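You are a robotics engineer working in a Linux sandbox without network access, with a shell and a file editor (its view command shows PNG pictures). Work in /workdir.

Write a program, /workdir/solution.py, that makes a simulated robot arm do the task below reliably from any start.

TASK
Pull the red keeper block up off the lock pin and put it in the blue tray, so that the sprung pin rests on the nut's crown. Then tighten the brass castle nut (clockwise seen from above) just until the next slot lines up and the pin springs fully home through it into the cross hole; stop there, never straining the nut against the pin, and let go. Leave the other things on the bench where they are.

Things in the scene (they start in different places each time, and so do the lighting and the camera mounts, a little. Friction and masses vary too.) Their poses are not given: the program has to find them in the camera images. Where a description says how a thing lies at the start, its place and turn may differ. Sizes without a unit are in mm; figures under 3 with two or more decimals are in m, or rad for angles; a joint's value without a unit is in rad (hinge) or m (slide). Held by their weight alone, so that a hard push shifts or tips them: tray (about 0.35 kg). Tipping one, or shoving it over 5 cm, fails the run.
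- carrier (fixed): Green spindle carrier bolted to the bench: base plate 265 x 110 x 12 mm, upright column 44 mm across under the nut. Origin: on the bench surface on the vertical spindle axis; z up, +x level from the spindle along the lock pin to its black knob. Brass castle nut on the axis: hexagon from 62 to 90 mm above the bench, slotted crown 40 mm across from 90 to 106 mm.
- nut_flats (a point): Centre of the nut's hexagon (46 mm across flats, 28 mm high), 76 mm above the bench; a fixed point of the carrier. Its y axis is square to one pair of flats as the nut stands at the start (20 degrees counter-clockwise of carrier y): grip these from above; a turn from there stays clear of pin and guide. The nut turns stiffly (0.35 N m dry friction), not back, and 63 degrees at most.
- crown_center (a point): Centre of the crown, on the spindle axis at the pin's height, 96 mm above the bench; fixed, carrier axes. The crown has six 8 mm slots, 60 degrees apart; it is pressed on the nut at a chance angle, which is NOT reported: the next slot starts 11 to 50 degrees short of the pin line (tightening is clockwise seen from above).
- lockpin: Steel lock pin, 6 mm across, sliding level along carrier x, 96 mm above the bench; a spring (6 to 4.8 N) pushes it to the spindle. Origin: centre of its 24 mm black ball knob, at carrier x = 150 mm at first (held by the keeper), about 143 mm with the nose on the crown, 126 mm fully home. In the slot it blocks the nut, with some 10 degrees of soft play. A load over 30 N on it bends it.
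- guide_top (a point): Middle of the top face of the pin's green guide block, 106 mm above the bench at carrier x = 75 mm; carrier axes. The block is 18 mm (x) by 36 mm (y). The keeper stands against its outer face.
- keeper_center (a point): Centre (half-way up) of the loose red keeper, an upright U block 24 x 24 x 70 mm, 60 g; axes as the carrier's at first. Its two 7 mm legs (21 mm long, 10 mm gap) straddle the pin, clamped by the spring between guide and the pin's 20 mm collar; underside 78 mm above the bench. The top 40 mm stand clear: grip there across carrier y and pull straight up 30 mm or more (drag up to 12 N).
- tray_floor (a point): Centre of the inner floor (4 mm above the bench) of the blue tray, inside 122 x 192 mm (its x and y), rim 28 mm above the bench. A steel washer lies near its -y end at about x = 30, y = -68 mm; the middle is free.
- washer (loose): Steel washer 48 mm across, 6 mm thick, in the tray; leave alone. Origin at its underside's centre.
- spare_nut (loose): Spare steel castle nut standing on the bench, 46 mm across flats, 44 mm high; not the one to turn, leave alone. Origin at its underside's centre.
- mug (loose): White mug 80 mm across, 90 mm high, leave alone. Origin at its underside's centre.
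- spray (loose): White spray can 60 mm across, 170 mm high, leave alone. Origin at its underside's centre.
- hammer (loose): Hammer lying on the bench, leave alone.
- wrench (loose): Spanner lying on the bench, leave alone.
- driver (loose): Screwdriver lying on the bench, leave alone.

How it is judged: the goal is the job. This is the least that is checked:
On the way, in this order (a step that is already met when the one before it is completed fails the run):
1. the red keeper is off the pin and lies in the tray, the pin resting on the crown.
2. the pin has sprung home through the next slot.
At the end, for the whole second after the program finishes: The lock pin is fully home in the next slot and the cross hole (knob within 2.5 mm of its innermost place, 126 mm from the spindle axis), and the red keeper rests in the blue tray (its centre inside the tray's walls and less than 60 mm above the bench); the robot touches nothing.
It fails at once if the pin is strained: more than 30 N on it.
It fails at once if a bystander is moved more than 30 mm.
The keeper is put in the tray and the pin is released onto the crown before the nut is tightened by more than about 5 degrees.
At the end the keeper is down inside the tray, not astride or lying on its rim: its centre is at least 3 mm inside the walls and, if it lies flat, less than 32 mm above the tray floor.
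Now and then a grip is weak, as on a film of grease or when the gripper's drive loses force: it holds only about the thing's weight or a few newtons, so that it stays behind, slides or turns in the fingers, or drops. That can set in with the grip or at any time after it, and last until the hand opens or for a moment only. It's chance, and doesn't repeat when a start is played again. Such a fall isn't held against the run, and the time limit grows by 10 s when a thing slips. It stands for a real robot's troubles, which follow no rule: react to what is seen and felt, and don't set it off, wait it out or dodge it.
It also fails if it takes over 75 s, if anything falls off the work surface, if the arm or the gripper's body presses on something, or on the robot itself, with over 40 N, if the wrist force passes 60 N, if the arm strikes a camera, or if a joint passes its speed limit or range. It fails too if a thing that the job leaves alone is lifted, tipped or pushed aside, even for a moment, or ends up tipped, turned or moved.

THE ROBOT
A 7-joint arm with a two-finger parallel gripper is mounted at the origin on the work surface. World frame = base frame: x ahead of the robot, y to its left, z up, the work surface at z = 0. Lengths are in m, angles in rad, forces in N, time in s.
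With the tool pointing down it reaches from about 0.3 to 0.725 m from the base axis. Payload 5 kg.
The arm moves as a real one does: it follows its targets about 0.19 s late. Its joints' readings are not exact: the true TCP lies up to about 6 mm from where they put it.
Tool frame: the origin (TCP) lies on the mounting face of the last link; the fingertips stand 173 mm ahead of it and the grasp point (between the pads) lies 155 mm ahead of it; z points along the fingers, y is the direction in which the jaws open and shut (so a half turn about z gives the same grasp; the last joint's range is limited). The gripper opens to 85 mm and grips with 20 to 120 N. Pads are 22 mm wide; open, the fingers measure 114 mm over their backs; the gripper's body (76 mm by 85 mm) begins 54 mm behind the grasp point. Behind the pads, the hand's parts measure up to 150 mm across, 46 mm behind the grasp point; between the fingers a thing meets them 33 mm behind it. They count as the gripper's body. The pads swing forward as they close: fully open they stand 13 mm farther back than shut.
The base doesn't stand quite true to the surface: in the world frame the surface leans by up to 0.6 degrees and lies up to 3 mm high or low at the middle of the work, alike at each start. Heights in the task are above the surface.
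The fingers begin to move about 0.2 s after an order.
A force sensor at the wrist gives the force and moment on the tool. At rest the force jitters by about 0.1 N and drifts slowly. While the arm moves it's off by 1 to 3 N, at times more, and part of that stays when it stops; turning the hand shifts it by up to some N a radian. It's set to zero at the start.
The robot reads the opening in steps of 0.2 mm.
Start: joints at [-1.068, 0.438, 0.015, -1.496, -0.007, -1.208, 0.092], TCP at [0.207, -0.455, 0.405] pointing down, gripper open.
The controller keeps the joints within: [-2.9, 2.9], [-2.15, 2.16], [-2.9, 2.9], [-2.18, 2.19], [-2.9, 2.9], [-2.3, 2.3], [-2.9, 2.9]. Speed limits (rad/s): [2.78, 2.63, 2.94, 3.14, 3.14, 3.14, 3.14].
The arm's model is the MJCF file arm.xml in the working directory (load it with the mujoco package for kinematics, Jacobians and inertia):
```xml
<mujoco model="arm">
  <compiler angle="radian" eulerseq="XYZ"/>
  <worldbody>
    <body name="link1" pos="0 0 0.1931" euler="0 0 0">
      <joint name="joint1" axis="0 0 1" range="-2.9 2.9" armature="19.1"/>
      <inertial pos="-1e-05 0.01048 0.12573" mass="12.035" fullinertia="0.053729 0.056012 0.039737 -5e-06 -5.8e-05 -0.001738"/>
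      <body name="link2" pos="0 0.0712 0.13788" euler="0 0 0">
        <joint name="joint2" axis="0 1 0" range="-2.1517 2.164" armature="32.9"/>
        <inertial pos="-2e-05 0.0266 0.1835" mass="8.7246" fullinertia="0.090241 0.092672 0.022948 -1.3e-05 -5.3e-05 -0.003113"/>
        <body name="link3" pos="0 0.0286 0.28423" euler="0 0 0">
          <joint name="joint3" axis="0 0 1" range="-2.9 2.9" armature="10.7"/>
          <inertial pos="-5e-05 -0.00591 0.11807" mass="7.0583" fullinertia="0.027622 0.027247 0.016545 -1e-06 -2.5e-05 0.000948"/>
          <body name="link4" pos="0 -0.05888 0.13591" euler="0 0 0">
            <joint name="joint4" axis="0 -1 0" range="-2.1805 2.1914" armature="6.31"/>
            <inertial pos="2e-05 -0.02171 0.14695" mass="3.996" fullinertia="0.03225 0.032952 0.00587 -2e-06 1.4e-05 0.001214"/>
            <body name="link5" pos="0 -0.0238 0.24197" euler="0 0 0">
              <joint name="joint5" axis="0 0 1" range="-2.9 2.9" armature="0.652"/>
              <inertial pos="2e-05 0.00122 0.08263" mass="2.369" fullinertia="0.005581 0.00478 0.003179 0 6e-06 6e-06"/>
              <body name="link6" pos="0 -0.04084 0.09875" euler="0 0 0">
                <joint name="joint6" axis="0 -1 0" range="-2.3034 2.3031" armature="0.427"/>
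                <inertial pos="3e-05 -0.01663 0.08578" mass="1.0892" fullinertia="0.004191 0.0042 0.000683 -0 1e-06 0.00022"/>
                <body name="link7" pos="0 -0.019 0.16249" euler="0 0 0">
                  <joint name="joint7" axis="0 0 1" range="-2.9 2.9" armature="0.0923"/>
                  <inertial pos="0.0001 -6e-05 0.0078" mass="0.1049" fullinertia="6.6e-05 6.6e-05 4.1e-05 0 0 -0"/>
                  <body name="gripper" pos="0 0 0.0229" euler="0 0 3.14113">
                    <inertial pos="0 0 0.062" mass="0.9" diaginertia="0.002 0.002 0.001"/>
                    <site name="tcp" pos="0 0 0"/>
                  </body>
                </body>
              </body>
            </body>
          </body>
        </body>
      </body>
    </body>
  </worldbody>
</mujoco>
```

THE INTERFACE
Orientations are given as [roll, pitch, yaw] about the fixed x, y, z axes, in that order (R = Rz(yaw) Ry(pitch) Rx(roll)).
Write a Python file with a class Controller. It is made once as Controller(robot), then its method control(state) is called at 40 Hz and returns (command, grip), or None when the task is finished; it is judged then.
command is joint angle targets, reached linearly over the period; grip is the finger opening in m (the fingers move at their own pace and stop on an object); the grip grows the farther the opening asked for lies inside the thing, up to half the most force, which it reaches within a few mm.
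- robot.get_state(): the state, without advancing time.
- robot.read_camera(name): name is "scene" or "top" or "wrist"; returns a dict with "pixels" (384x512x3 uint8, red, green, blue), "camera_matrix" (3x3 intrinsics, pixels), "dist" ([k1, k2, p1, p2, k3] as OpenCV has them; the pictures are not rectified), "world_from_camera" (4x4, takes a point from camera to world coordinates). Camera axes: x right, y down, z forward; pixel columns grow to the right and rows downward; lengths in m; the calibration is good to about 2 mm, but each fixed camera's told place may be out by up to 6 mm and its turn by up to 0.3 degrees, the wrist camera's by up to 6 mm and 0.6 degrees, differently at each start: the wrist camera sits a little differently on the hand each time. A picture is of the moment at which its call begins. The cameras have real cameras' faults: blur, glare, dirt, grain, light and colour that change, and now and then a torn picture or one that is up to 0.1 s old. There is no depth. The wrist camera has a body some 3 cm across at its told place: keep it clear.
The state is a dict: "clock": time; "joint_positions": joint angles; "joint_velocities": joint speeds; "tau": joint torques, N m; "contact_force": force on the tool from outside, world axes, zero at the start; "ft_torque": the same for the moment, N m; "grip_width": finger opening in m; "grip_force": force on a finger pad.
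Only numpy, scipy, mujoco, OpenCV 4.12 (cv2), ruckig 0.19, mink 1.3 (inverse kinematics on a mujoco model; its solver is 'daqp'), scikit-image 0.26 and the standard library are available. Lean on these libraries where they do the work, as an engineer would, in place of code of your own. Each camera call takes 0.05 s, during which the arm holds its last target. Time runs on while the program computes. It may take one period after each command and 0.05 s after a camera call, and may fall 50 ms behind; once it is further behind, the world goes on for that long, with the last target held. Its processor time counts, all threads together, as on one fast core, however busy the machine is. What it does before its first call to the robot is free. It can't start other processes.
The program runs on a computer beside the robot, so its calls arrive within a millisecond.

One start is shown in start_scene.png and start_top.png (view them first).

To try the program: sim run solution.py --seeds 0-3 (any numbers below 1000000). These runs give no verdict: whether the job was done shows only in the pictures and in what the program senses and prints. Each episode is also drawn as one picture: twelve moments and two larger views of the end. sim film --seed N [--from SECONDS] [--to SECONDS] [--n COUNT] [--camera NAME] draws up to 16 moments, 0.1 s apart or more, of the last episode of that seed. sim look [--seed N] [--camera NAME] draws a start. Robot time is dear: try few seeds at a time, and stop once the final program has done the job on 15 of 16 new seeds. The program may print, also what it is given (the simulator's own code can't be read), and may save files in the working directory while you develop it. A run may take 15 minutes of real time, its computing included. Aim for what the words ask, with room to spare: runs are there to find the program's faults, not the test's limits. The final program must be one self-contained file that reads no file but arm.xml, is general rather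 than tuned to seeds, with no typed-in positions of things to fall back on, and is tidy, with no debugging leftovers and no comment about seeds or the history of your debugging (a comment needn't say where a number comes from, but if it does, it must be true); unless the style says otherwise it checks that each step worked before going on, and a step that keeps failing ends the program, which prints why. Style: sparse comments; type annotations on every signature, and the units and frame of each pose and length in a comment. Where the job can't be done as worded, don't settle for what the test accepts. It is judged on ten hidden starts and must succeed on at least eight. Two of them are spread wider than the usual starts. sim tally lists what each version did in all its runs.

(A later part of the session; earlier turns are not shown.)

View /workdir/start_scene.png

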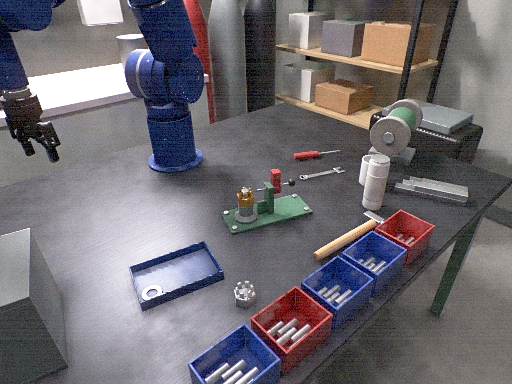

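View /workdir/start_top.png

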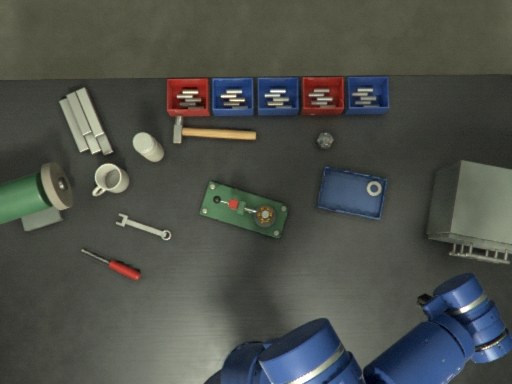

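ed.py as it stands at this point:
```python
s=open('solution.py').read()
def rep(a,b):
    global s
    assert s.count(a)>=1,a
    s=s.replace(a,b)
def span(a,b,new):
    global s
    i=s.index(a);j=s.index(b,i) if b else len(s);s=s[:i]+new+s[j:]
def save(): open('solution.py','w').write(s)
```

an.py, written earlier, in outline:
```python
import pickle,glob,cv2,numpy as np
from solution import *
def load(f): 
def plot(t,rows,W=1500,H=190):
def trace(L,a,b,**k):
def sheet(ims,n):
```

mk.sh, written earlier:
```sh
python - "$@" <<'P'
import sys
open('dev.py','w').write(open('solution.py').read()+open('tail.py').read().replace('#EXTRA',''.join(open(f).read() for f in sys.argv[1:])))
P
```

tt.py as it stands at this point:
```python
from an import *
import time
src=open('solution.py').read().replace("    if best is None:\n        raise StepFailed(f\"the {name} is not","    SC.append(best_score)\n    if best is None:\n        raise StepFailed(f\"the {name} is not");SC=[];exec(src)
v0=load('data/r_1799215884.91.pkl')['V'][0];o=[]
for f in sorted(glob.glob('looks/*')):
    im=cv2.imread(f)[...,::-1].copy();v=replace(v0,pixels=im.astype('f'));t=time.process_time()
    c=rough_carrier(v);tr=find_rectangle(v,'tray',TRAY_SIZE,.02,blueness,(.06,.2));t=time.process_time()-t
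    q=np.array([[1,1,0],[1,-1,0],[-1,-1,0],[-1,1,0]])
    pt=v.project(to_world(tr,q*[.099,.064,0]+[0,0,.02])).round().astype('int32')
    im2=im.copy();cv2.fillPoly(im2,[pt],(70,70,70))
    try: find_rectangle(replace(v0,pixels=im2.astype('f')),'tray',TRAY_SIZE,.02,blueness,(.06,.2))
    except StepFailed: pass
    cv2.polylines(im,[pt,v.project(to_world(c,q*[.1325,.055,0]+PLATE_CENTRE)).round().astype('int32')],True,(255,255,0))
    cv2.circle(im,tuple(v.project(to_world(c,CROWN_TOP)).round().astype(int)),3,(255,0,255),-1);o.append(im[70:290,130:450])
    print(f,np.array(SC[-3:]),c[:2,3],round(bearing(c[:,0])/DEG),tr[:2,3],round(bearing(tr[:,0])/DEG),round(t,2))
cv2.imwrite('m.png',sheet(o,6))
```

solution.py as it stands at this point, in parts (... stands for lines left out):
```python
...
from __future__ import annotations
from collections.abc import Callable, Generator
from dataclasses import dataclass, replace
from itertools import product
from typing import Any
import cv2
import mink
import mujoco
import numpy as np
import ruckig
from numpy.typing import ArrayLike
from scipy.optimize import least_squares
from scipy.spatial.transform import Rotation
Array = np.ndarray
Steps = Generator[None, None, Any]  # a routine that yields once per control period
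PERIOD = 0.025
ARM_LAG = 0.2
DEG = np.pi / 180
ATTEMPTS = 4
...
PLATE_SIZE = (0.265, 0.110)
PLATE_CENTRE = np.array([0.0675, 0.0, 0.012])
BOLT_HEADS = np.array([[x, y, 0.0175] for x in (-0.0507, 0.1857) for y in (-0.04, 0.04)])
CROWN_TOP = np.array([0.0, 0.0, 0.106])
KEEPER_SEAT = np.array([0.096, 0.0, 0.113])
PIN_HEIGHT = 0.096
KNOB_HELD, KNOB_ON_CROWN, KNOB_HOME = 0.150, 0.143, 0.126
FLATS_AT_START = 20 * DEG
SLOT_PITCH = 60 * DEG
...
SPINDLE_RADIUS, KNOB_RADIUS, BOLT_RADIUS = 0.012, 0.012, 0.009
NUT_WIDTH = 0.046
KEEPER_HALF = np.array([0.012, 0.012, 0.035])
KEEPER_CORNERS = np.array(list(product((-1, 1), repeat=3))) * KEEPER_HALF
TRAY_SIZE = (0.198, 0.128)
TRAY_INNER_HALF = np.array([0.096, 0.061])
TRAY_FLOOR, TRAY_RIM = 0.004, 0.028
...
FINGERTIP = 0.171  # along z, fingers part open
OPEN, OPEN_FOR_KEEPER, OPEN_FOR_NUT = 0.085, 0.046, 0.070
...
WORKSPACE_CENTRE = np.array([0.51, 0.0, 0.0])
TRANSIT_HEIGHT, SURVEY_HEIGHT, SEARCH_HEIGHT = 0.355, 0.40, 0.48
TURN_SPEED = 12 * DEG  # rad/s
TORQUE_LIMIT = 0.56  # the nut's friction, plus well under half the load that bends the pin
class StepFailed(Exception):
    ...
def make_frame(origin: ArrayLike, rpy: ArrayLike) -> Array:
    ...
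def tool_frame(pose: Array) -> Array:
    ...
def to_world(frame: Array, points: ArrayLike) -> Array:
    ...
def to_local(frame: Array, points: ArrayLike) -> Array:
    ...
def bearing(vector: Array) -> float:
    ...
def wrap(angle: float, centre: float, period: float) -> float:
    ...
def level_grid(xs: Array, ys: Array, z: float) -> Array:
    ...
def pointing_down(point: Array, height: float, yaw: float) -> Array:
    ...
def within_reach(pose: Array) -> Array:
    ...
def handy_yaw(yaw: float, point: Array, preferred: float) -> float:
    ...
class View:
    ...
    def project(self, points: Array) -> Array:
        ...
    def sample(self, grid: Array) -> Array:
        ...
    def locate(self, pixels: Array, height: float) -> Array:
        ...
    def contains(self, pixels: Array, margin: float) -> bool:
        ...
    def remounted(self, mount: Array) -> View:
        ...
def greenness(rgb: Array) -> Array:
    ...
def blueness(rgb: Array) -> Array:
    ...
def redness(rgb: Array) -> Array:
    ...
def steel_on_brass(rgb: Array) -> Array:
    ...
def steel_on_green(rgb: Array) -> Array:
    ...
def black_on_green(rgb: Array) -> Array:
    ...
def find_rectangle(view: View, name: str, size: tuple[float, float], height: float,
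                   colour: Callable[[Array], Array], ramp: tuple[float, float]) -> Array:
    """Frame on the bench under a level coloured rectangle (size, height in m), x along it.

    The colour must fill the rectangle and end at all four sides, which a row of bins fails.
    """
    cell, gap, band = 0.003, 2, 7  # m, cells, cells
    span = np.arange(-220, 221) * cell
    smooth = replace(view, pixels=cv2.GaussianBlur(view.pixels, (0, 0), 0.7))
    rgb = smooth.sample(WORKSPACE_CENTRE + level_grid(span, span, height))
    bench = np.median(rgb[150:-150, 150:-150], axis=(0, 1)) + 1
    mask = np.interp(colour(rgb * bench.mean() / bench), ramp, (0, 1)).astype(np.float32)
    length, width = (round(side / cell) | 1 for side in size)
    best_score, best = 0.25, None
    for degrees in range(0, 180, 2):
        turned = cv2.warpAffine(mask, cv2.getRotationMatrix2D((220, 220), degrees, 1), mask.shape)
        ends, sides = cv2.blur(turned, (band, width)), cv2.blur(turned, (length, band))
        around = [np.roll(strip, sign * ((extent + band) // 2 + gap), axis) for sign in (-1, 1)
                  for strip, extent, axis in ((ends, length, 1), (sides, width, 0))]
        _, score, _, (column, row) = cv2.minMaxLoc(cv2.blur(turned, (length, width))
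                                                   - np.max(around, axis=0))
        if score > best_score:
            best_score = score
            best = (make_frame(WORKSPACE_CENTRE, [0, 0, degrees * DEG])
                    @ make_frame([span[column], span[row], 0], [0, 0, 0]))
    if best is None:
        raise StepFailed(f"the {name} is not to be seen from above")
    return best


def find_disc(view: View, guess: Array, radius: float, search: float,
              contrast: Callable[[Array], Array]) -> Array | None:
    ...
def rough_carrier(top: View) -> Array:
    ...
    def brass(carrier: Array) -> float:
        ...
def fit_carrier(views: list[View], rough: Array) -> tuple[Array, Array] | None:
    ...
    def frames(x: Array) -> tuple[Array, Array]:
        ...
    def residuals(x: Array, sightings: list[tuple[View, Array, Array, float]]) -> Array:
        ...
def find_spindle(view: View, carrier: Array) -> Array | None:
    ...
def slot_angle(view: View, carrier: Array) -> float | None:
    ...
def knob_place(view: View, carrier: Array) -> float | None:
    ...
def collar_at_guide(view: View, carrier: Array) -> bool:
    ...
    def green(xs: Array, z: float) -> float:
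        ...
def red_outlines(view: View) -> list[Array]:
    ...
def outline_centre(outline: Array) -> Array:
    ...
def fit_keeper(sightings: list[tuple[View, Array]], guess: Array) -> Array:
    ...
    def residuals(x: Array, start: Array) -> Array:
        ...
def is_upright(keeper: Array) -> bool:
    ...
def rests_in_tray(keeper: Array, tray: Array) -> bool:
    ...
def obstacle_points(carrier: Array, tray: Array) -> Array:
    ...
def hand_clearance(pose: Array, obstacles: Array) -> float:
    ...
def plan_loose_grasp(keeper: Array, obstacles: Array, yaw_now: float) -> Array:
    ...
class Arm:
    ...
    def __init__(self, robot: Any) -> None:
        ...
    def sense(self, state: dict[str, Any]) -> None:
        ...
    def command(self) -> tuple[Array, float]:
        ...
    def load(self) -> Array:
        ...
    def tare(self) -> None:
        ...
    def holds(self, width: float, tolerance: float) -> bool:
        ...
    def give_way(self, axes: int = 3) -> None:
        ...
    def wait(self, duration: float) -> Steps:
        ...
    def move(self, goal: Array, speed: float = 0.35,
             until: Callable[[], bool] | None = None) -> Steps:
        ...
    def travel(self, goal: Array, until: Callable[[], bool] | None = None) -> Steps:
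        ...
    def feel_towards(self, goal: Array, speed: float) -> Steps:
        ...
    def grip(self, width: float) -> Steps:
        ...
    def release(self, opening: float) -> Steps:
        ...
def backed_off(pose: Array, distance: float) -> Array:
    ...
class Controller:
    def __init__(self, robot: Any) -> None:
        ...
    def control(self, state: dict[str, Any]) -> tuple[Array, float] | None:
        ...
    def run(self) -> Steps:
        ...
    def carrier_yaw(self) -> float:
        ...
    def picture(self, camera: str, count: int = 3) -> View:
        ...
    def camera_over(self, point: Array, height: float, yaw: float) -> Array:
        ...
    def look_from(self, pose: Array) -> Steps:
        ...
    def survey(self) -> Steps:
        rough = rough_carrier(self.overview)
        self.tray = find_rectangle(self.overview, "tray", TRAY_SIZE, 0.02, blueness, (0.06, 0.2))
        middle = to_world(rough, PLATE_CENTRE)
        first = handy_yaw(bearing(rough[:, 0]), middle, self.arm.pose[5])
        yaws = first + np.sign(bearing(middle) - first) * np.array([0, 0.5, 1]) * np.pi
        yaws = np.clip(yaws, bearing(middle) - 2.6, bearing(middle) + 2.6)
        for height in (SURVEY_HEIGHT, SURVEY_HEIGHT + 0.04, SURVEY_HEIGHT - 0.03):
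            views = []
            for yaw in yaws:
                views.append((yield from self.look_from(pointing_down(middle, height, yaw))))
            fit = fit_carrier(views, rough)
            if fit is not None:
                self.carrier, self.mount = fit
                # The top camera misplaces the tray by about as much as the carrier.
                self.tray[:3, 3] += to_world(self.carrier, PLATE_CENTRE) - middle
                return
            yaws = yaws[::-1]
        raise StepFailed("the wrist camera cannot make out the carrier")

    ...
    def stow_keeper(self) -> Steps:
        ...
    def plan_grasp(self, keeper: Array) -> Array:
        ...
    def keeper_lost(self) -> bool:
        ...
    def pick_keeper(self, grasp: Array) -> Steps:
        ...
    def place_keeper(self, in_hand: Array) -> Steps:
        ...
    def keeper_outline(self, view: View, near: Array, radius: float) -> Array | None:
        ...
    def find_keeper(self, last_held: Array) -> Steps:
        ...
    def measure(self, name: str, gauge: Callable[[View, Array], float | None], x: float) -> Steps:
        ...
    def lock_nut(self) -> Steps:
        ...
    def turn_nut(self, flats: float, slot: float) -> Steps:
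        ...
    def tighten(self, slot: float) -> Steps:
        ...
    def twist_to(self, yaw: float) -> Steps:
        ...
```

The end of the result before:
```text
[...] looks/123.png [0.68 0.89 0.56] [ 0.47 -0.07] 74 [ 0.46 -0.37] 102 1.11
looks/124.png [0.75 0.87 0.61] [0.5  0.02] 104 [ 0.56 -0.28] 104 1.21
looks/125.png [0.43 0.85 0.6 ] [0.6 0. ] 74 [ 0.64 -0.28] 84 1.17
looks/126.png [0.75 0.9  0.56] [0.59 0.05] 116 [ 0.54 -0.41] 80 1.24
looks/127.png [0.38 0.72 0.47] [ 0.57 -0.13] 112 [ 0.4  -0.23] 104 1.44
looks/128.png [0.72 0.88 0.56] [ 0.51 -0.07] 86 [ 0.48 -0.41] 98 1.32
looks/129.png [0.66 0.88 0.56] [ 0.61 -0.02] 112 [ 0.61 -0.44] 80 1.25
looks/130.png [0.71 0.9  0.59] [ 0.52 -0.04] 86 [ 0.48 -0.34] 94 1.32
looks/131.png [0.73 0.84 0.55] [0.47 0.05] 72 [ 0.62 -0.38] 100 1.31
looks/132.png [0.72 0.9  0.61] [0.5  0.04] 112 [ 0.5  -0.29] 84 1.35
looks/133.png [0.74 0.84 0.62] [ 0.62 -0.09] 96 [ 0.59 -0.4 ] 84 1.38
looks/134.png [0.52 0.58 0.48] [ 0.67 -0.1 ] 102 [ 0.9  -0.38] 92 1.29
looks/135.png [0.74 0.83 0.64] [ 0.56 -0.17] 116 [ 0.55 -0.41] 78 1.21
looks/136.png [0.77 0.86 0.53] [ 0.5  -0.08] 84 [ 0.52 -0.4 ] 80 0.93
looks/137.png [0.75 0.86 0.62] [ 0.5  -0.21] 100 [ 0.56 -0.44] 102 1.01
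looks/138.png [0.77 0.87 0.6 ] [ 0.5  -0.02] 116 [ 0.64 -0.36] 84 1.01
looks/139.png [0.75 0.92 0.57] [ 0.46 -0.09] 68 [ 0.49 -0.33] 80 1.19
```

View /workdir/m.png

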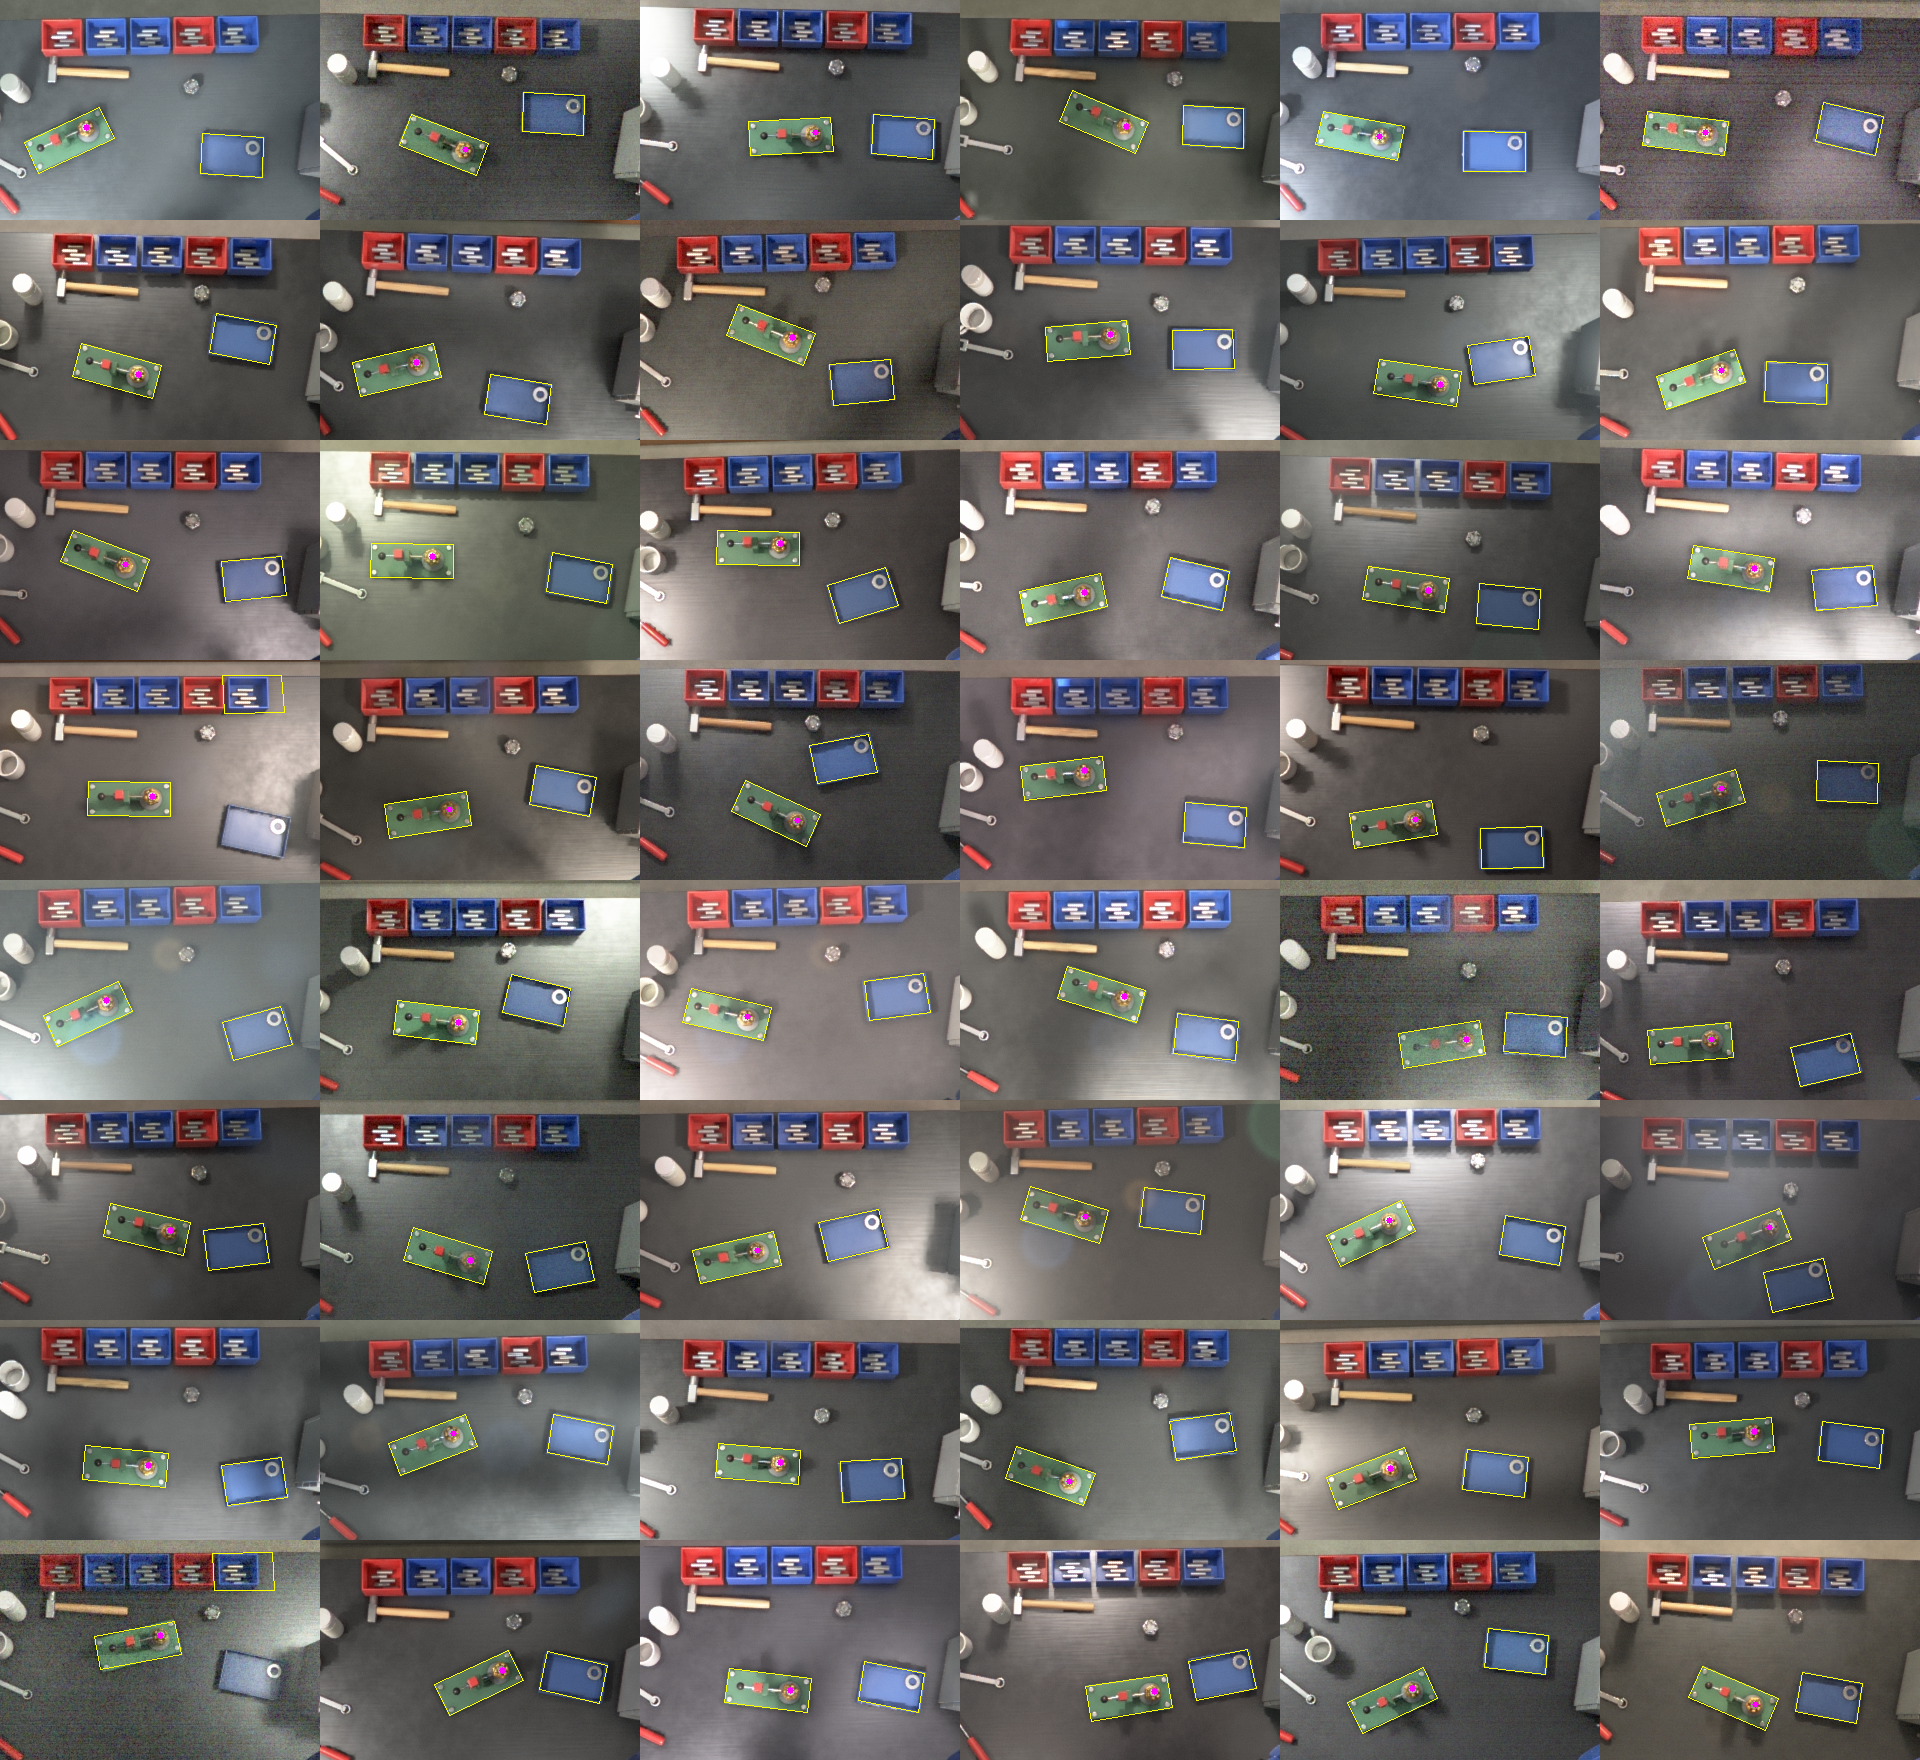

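```bash
cd /workdir; python - <<'E'
from ed import *
span('    best_score, best = 0.25','    if best is None:\n        raise StepFailed(f"the {name} is not','''    distance = np.linalg.norm(grid[..., :2], axis=-1)
    layers = np.dstack([mask, (distance > 0.3) & (distance < 0.8)]).astype(np.float32)
    best_score, best = 0.15, None
    for degrees in range(0, 180, 3):
        turn = cv2.getRotationMatrix2D((len(span) // 2,) * 2, degrees, 1)
        turned, reachable = cv2.split(cv2.warpAffine(layers, turn, mask.shape))
        ends, sides = cv2.blur(turned, (band, width)), cv2.blur(turned, (length, band))
        around = [np.roll(strip, sign * ((extent + band) // 2 + gap), axis) for sign in (-1, 1)
                  for strip, extent, axis in ((ends, length, 1), (sides, width, 0))]
        scores = reachable * (cv2.blur(turned, (length, width)) - np.max(around, axis=0))
        _, score, _, (column, row) = cv2.minMaxLoc(scores)
        if score > best_score:
            best_score = score
            best = (make_frame(WORKSPACE_CENTRE, [0, 0, degrees * DEG])
                    @ make_frame([span[column], span[row], 0], [0, 0, 0]))
''')
rep("    rgb = smooth.sample(WORKSPACE_CENTRE + level_grid(span, span, height))\n","    grid = WORKSPACE_CENTRE + level_grid(span, span, height)\n    rgb = smooth.sample(grid)\n")
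rep("ramp, (0, 1)).astype(np.float32)","ramp, (0, 1))")
rep("(0.06, 0.2)","(0.03, 0.14)")
save()
E
sed -i 's/(.06,.2)/(.03,.14)/g' tt.py; python tt.py | cut -c7-; sh mk.sh; sim run dev.py --seeds 4-5 | tee out.txt; sim run dev.py --seeds 134 | tee -a out.txt; cat > pl.py <<'E'
from an import *
import re
o=[]
for f in re.findall(r'data/r_\S+',open('out.txt').read()):
  L=load(f);e=[e for e in L['ev'] if e[0]=='twist_to']
  if e:o.append(trace(L,e[0][1]-2.3,e[-1][2]+.8,W=600,H=160))
cv2.imwrite('p.png',np.hstack(o))
E
python pl.py
```

View /workdir/p.png

```text
001.png [0.73 0.88 0.28] [0.56 0.12] 114 [ 0.5  -0.34] 87 1.41
002.png [0.67 0.8  0.29] [ 0.5  -0.06] 69 [ 0.63 -0.35] 87 1.3
003.png [0.74 0.7  0.28] [ 0.55 -0.15] 93 [ 0.56 -0.44] 84 1.18
004.png [0.68 0.84 0.33] [ 0.58 -0.12] 69 [ 0.59 -0.41] 90 1.51
005.png [0.73 0.82 0.28] [0.54 0.08] 81 [ 0.51 -0.29] 93 1.42
006.png [0.7  0.78 0.38] [0.55 0.06] 84 [ 0.58 -0.4 ] 78 1.18
007.png [0.75 0.74 0.3 ] [ 0.49 -0.04] 75 [ 0.61 -0.38] 84 1.18
008.png [0.74 0.88 0.39] [0.52 0.09] 105 [ 0.42 -0.23] 81 1.15
100.png [0.7  0.87 0.36] [ 0.6  -0.08] 69 [ 0.47 -0.31] 96 1.16
101.png [0.69 0.7  0.31] [ 0.61 -0.07] 96 [ 0.58 -0.38] 90 1.13
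102.png [0.72 0.85 0.25] [ 0.46 -0.11] 81 [ 0.54 -0.31] 99 1.18
103.png [0.75 0.8  0.28] [0.5  0.01] 111 [ 0.47 -0.23] 87 1.13
104.png [0.77 0.76 0.39] [0.58 0.  ] 72 [ 0.55 -0.41] 96 1.17
105.png [0.61 0.77 0.38] [0.6  0.04] 90 [ 0.55 -0.43] 84 1.37
106.png [0.76 0.87 0.27] [ 0.64 -0.04] 90 [ 0.49 -0.31] 108 1.12
107.png [0.73 0.84 0.26] [0.49 0.01] 105 [ 0.53 -0.35] 78 1.38
108.png [0.65 0.81 0.48] [ 0.5  -0.07] 81 [ 0.46 -0.33] 84 1.53
109.png [0.58 0.86 0.34] [ 0.57 -0.09] 81 [ 0.52 -0.38] 96 1.39
110.png [0.74 0.77 0.46] [ 0.54 -0.08] 90 [ 0.45 -0.42] 78 1.45
111.png [0.76 0.86 0.34] [ 0.5  -0.01] 99 [ 0.57 -0.38] 81 1.14
112.png [0.7  0.8  0.29] [ 0.47 -0.1 ] 66 [ 0.68 -0.25] 105 1.29
113.png [0.74 0.84 0.29] [0.61 0.01] 96 [ 0.46 -0.42] 87 1.39
114.png [0.74 0.75 0.34] [ 0.47 -0.03] 99 [ 0.39 -0.34] 93 1.4
115.png [0.37 0.77 0.22] [0.57 0.01] 108 [ 0.61 -0.39] 93 1.45
116.png [0.44 0.71 0.29] [0.59 0.06] 117 [ 0.5  -0.42] 105 1.35
117.png [0.72 0.88 0.5 ] [ 0.52 -0.04] 84 [ 0.61 -0.29] 75 1.11
118.png [0.67 0.77 0.22] [0.54 0.06] 78 [ 0.62 -0.42] 99 1.08
119.png [0.66 0.79 0.37] [ 0.61 -0.12] 75 [ 0.49 -0.39] 84 1.01
120.png [0.55 0.83 0.34] [ 0.48 -0.18] 99 [ 0.5  -0.42] 87 1.01
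121.png [0.76 0.82 0.36] [0.47 0.04] 96 [ 0.42 -0.32] 105 1.16
122.png [0.75 0.82 0.22] [ 0.56 -0.14] 78 [ 0.53 -0.35] 96 0.98
123.png [0.68 0.8  0.29] [ 0.47 -0.08] 75 [ 0.46 -0.37] 99 1.1
124.png [0.75 0.78 0.38] [0.5  0.02] 105 [ 0.56 -0.28] 102 1.21
125.png [0.43 0.86 0.4 ] [0.6 0. ] 75 [ 0.64 -0.28] 87 1.02
126.png [0.74 0.84 0.25] [0.59 0.05] 117 [ 0.55 -0.41] 81 1.04
127.png [0.38 0.86 0.37] [ 0.57 -0.13] 111 [ 0.4  -0.23] 105 1.32
128.png [0.72 0.84 0.31] [ 0.52 -0.07] 87 [ 0.48 -0.41] 99 1.41
129.png [0.66 0.85 0.55] [ 0.61 -0.02] 114 [ 0.61 -0.44] 78 1.35
130.png [0.7  0.86 0.22] [ 0.52 -0.04] 84 [ 0.48 -0.34] 99 1.45
131.png [0.73 0.81 0.26] [0.47 0.05] 72 [ 0.62 -0.38] 93 1.4
132.png [0.71 0.85 0.46] [0.51 0.04] 111 [ 0.5  -0.29] 84 1.45
133.png [0.74 0.76 0.35] [ 0.62 -0.09] 96 [ 0.59 -0.4 ] 84 1.49
134.png [0.52 0.67 0.33] [ 0.67 -0.1 ] 102 [ 0.56 -0.41] 78 1.53
135.png [0.73 0.77 0.32] [ 0.56 -0.17] 117 [ 0.55 -0.41] 78 1.62
136.png [0.77 0.8  0.32] [ 0.5  -0.08] 84 [ 0.52 -0.4 ] 81 1.55
137.png [0.75 0.81 0.21] [ 0.5  -0.21] 99 [ 0.57 -0.44] 102 1.6
138.png [0.77 0.82 0.27] [ 0.5  -0.02] 114 [ 0.64 -0.36] 84 1.54
139.png [0.74 0.88 0.49] [ 0.46 -0.09] 69 [ 0.49 -0.33] 78 1.54
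seed 4: ran (39.88 s, 1.27 s of it while the program computed)
  peaks (forces smoothed over 0.04 s; joint_speed as a share of its limit): {'wrist_N': 23.15, 'joint_speed': 0.53}
  printed:
    0.2-7.7 survey F3 T0.03 (array([ 0.5818, -0.0966, -0.0014]), 68.8, array([ 0.5914, -0.382 ]))
    7.7-13.9 pick_keeper F11 T0.04 (True, array([0., 0.]))
    13.9-20.9 place_keeper F23 T0.01 0.2163
    21.5-25.1 find_keeper F2 T0.01 (array([0.0121, 0.0215, 0.0441]), array([-0.2577, -0.088 ,  0.045 ]), -1.0)
    25.1-27.1 measure F2 T0.01 ('slots', 16.6)
    27.1-28.7 measure F2 T0.01 ('knob', 144.0)
    33.3-35.6 twist_to F23 T0.38 (True, 0.04563)
    36.3-38.4 measure F2 T0.02 ('knob', 126.3)
    Done: keeper in the tray, pin home (knob at 126.3 mm).
    data/r_1799217417.55.pkl
seed 5: ran (44.78 s, 1.52 s of it while the program computed)
  peaks (forces smoothed over 0.04 s; joint_speed as a share of its limit): {'wrist_N': 36.04, 'joint_speed': 0.5}
  printed:
    0.2-8.4 survey F3 T0.08 (array([ 0.5295,  0.084 , -0.0013]), 78.9, array([ 0.4843, -0.2755]))
    8.4-14.7 pick_keeper F9 T0.11 (True, array([0., 0.]))
    14.7-22.7 place_keeper F37 T0.03 0.2085
    23.3-27.0 find_keeper F2 T0.03 (array([-0.0001, -0.0021,  0.0411]), array([-0.3611, -0.0269,  0.0422]), 1.0)
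    27.0-29.2 measure F3 T0.02 ('slots', 47.9)
    29.2-30.8 measure F2 T0.03 ('knob', 142.7)
    35.4-40.3 twist_to F23 T0.51 (True, 0.045460999999999994)
    41.0-43.3 measure F2 T0.01 ('knob', 126.4)
    Done: keeper in the tray, pin home (knob at 126.4 mm).
    data/r_1799217462.60.pkl
seed 4 drawn, picture: /workdir/pics/film_11_4.png
seed 5 drawn, picture: /workdir/pics/film_11_5.png
2 run
seed 134: ran (43.46 s, 1.06 s of it while the program computed)
  peaks (forces smoothed over 0.04 s; joint_speed as a share of its limit): {'wrist_N': 28.12, 'joint_speed': 0.5}
  printed:
    0.2-7.6 survey F3 T0.03 (array([ 0.6586, -0.1045,  0.0006]), 104.2, array([ 0.5434, -0.3997]))
    7.6-13.7 pick_keeper F12 T0.11 (True, array([0., 0.]))
    13.7-20.8 place_keeper F16 T0.01 0.2178
    21.4-26.6 find_keeper F2 T0.01 (array([-0.0007,  0.    ,  0.0386]), array([-0.2585,  0.1845,  0.0378]), 1.0)
    26.6-28.6 measure F2 T0.01 ('slots', 41.6)
    28.6-30.2 measure F1 T0.01 ('knob', 144.2)
    34.8-39.1 twist_to F28 T0.40 (True, 0.04563)
    39.8-42.0 measure F2 T-0.00 ('knob', 126.8)
    Done: keeper in the tray, pin home (knob at 126.8 mm).
    data/r_1799217559.97.pkl
seed 134 drawn, picture: /workdir/pics/film_12_134.png
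1 run
```

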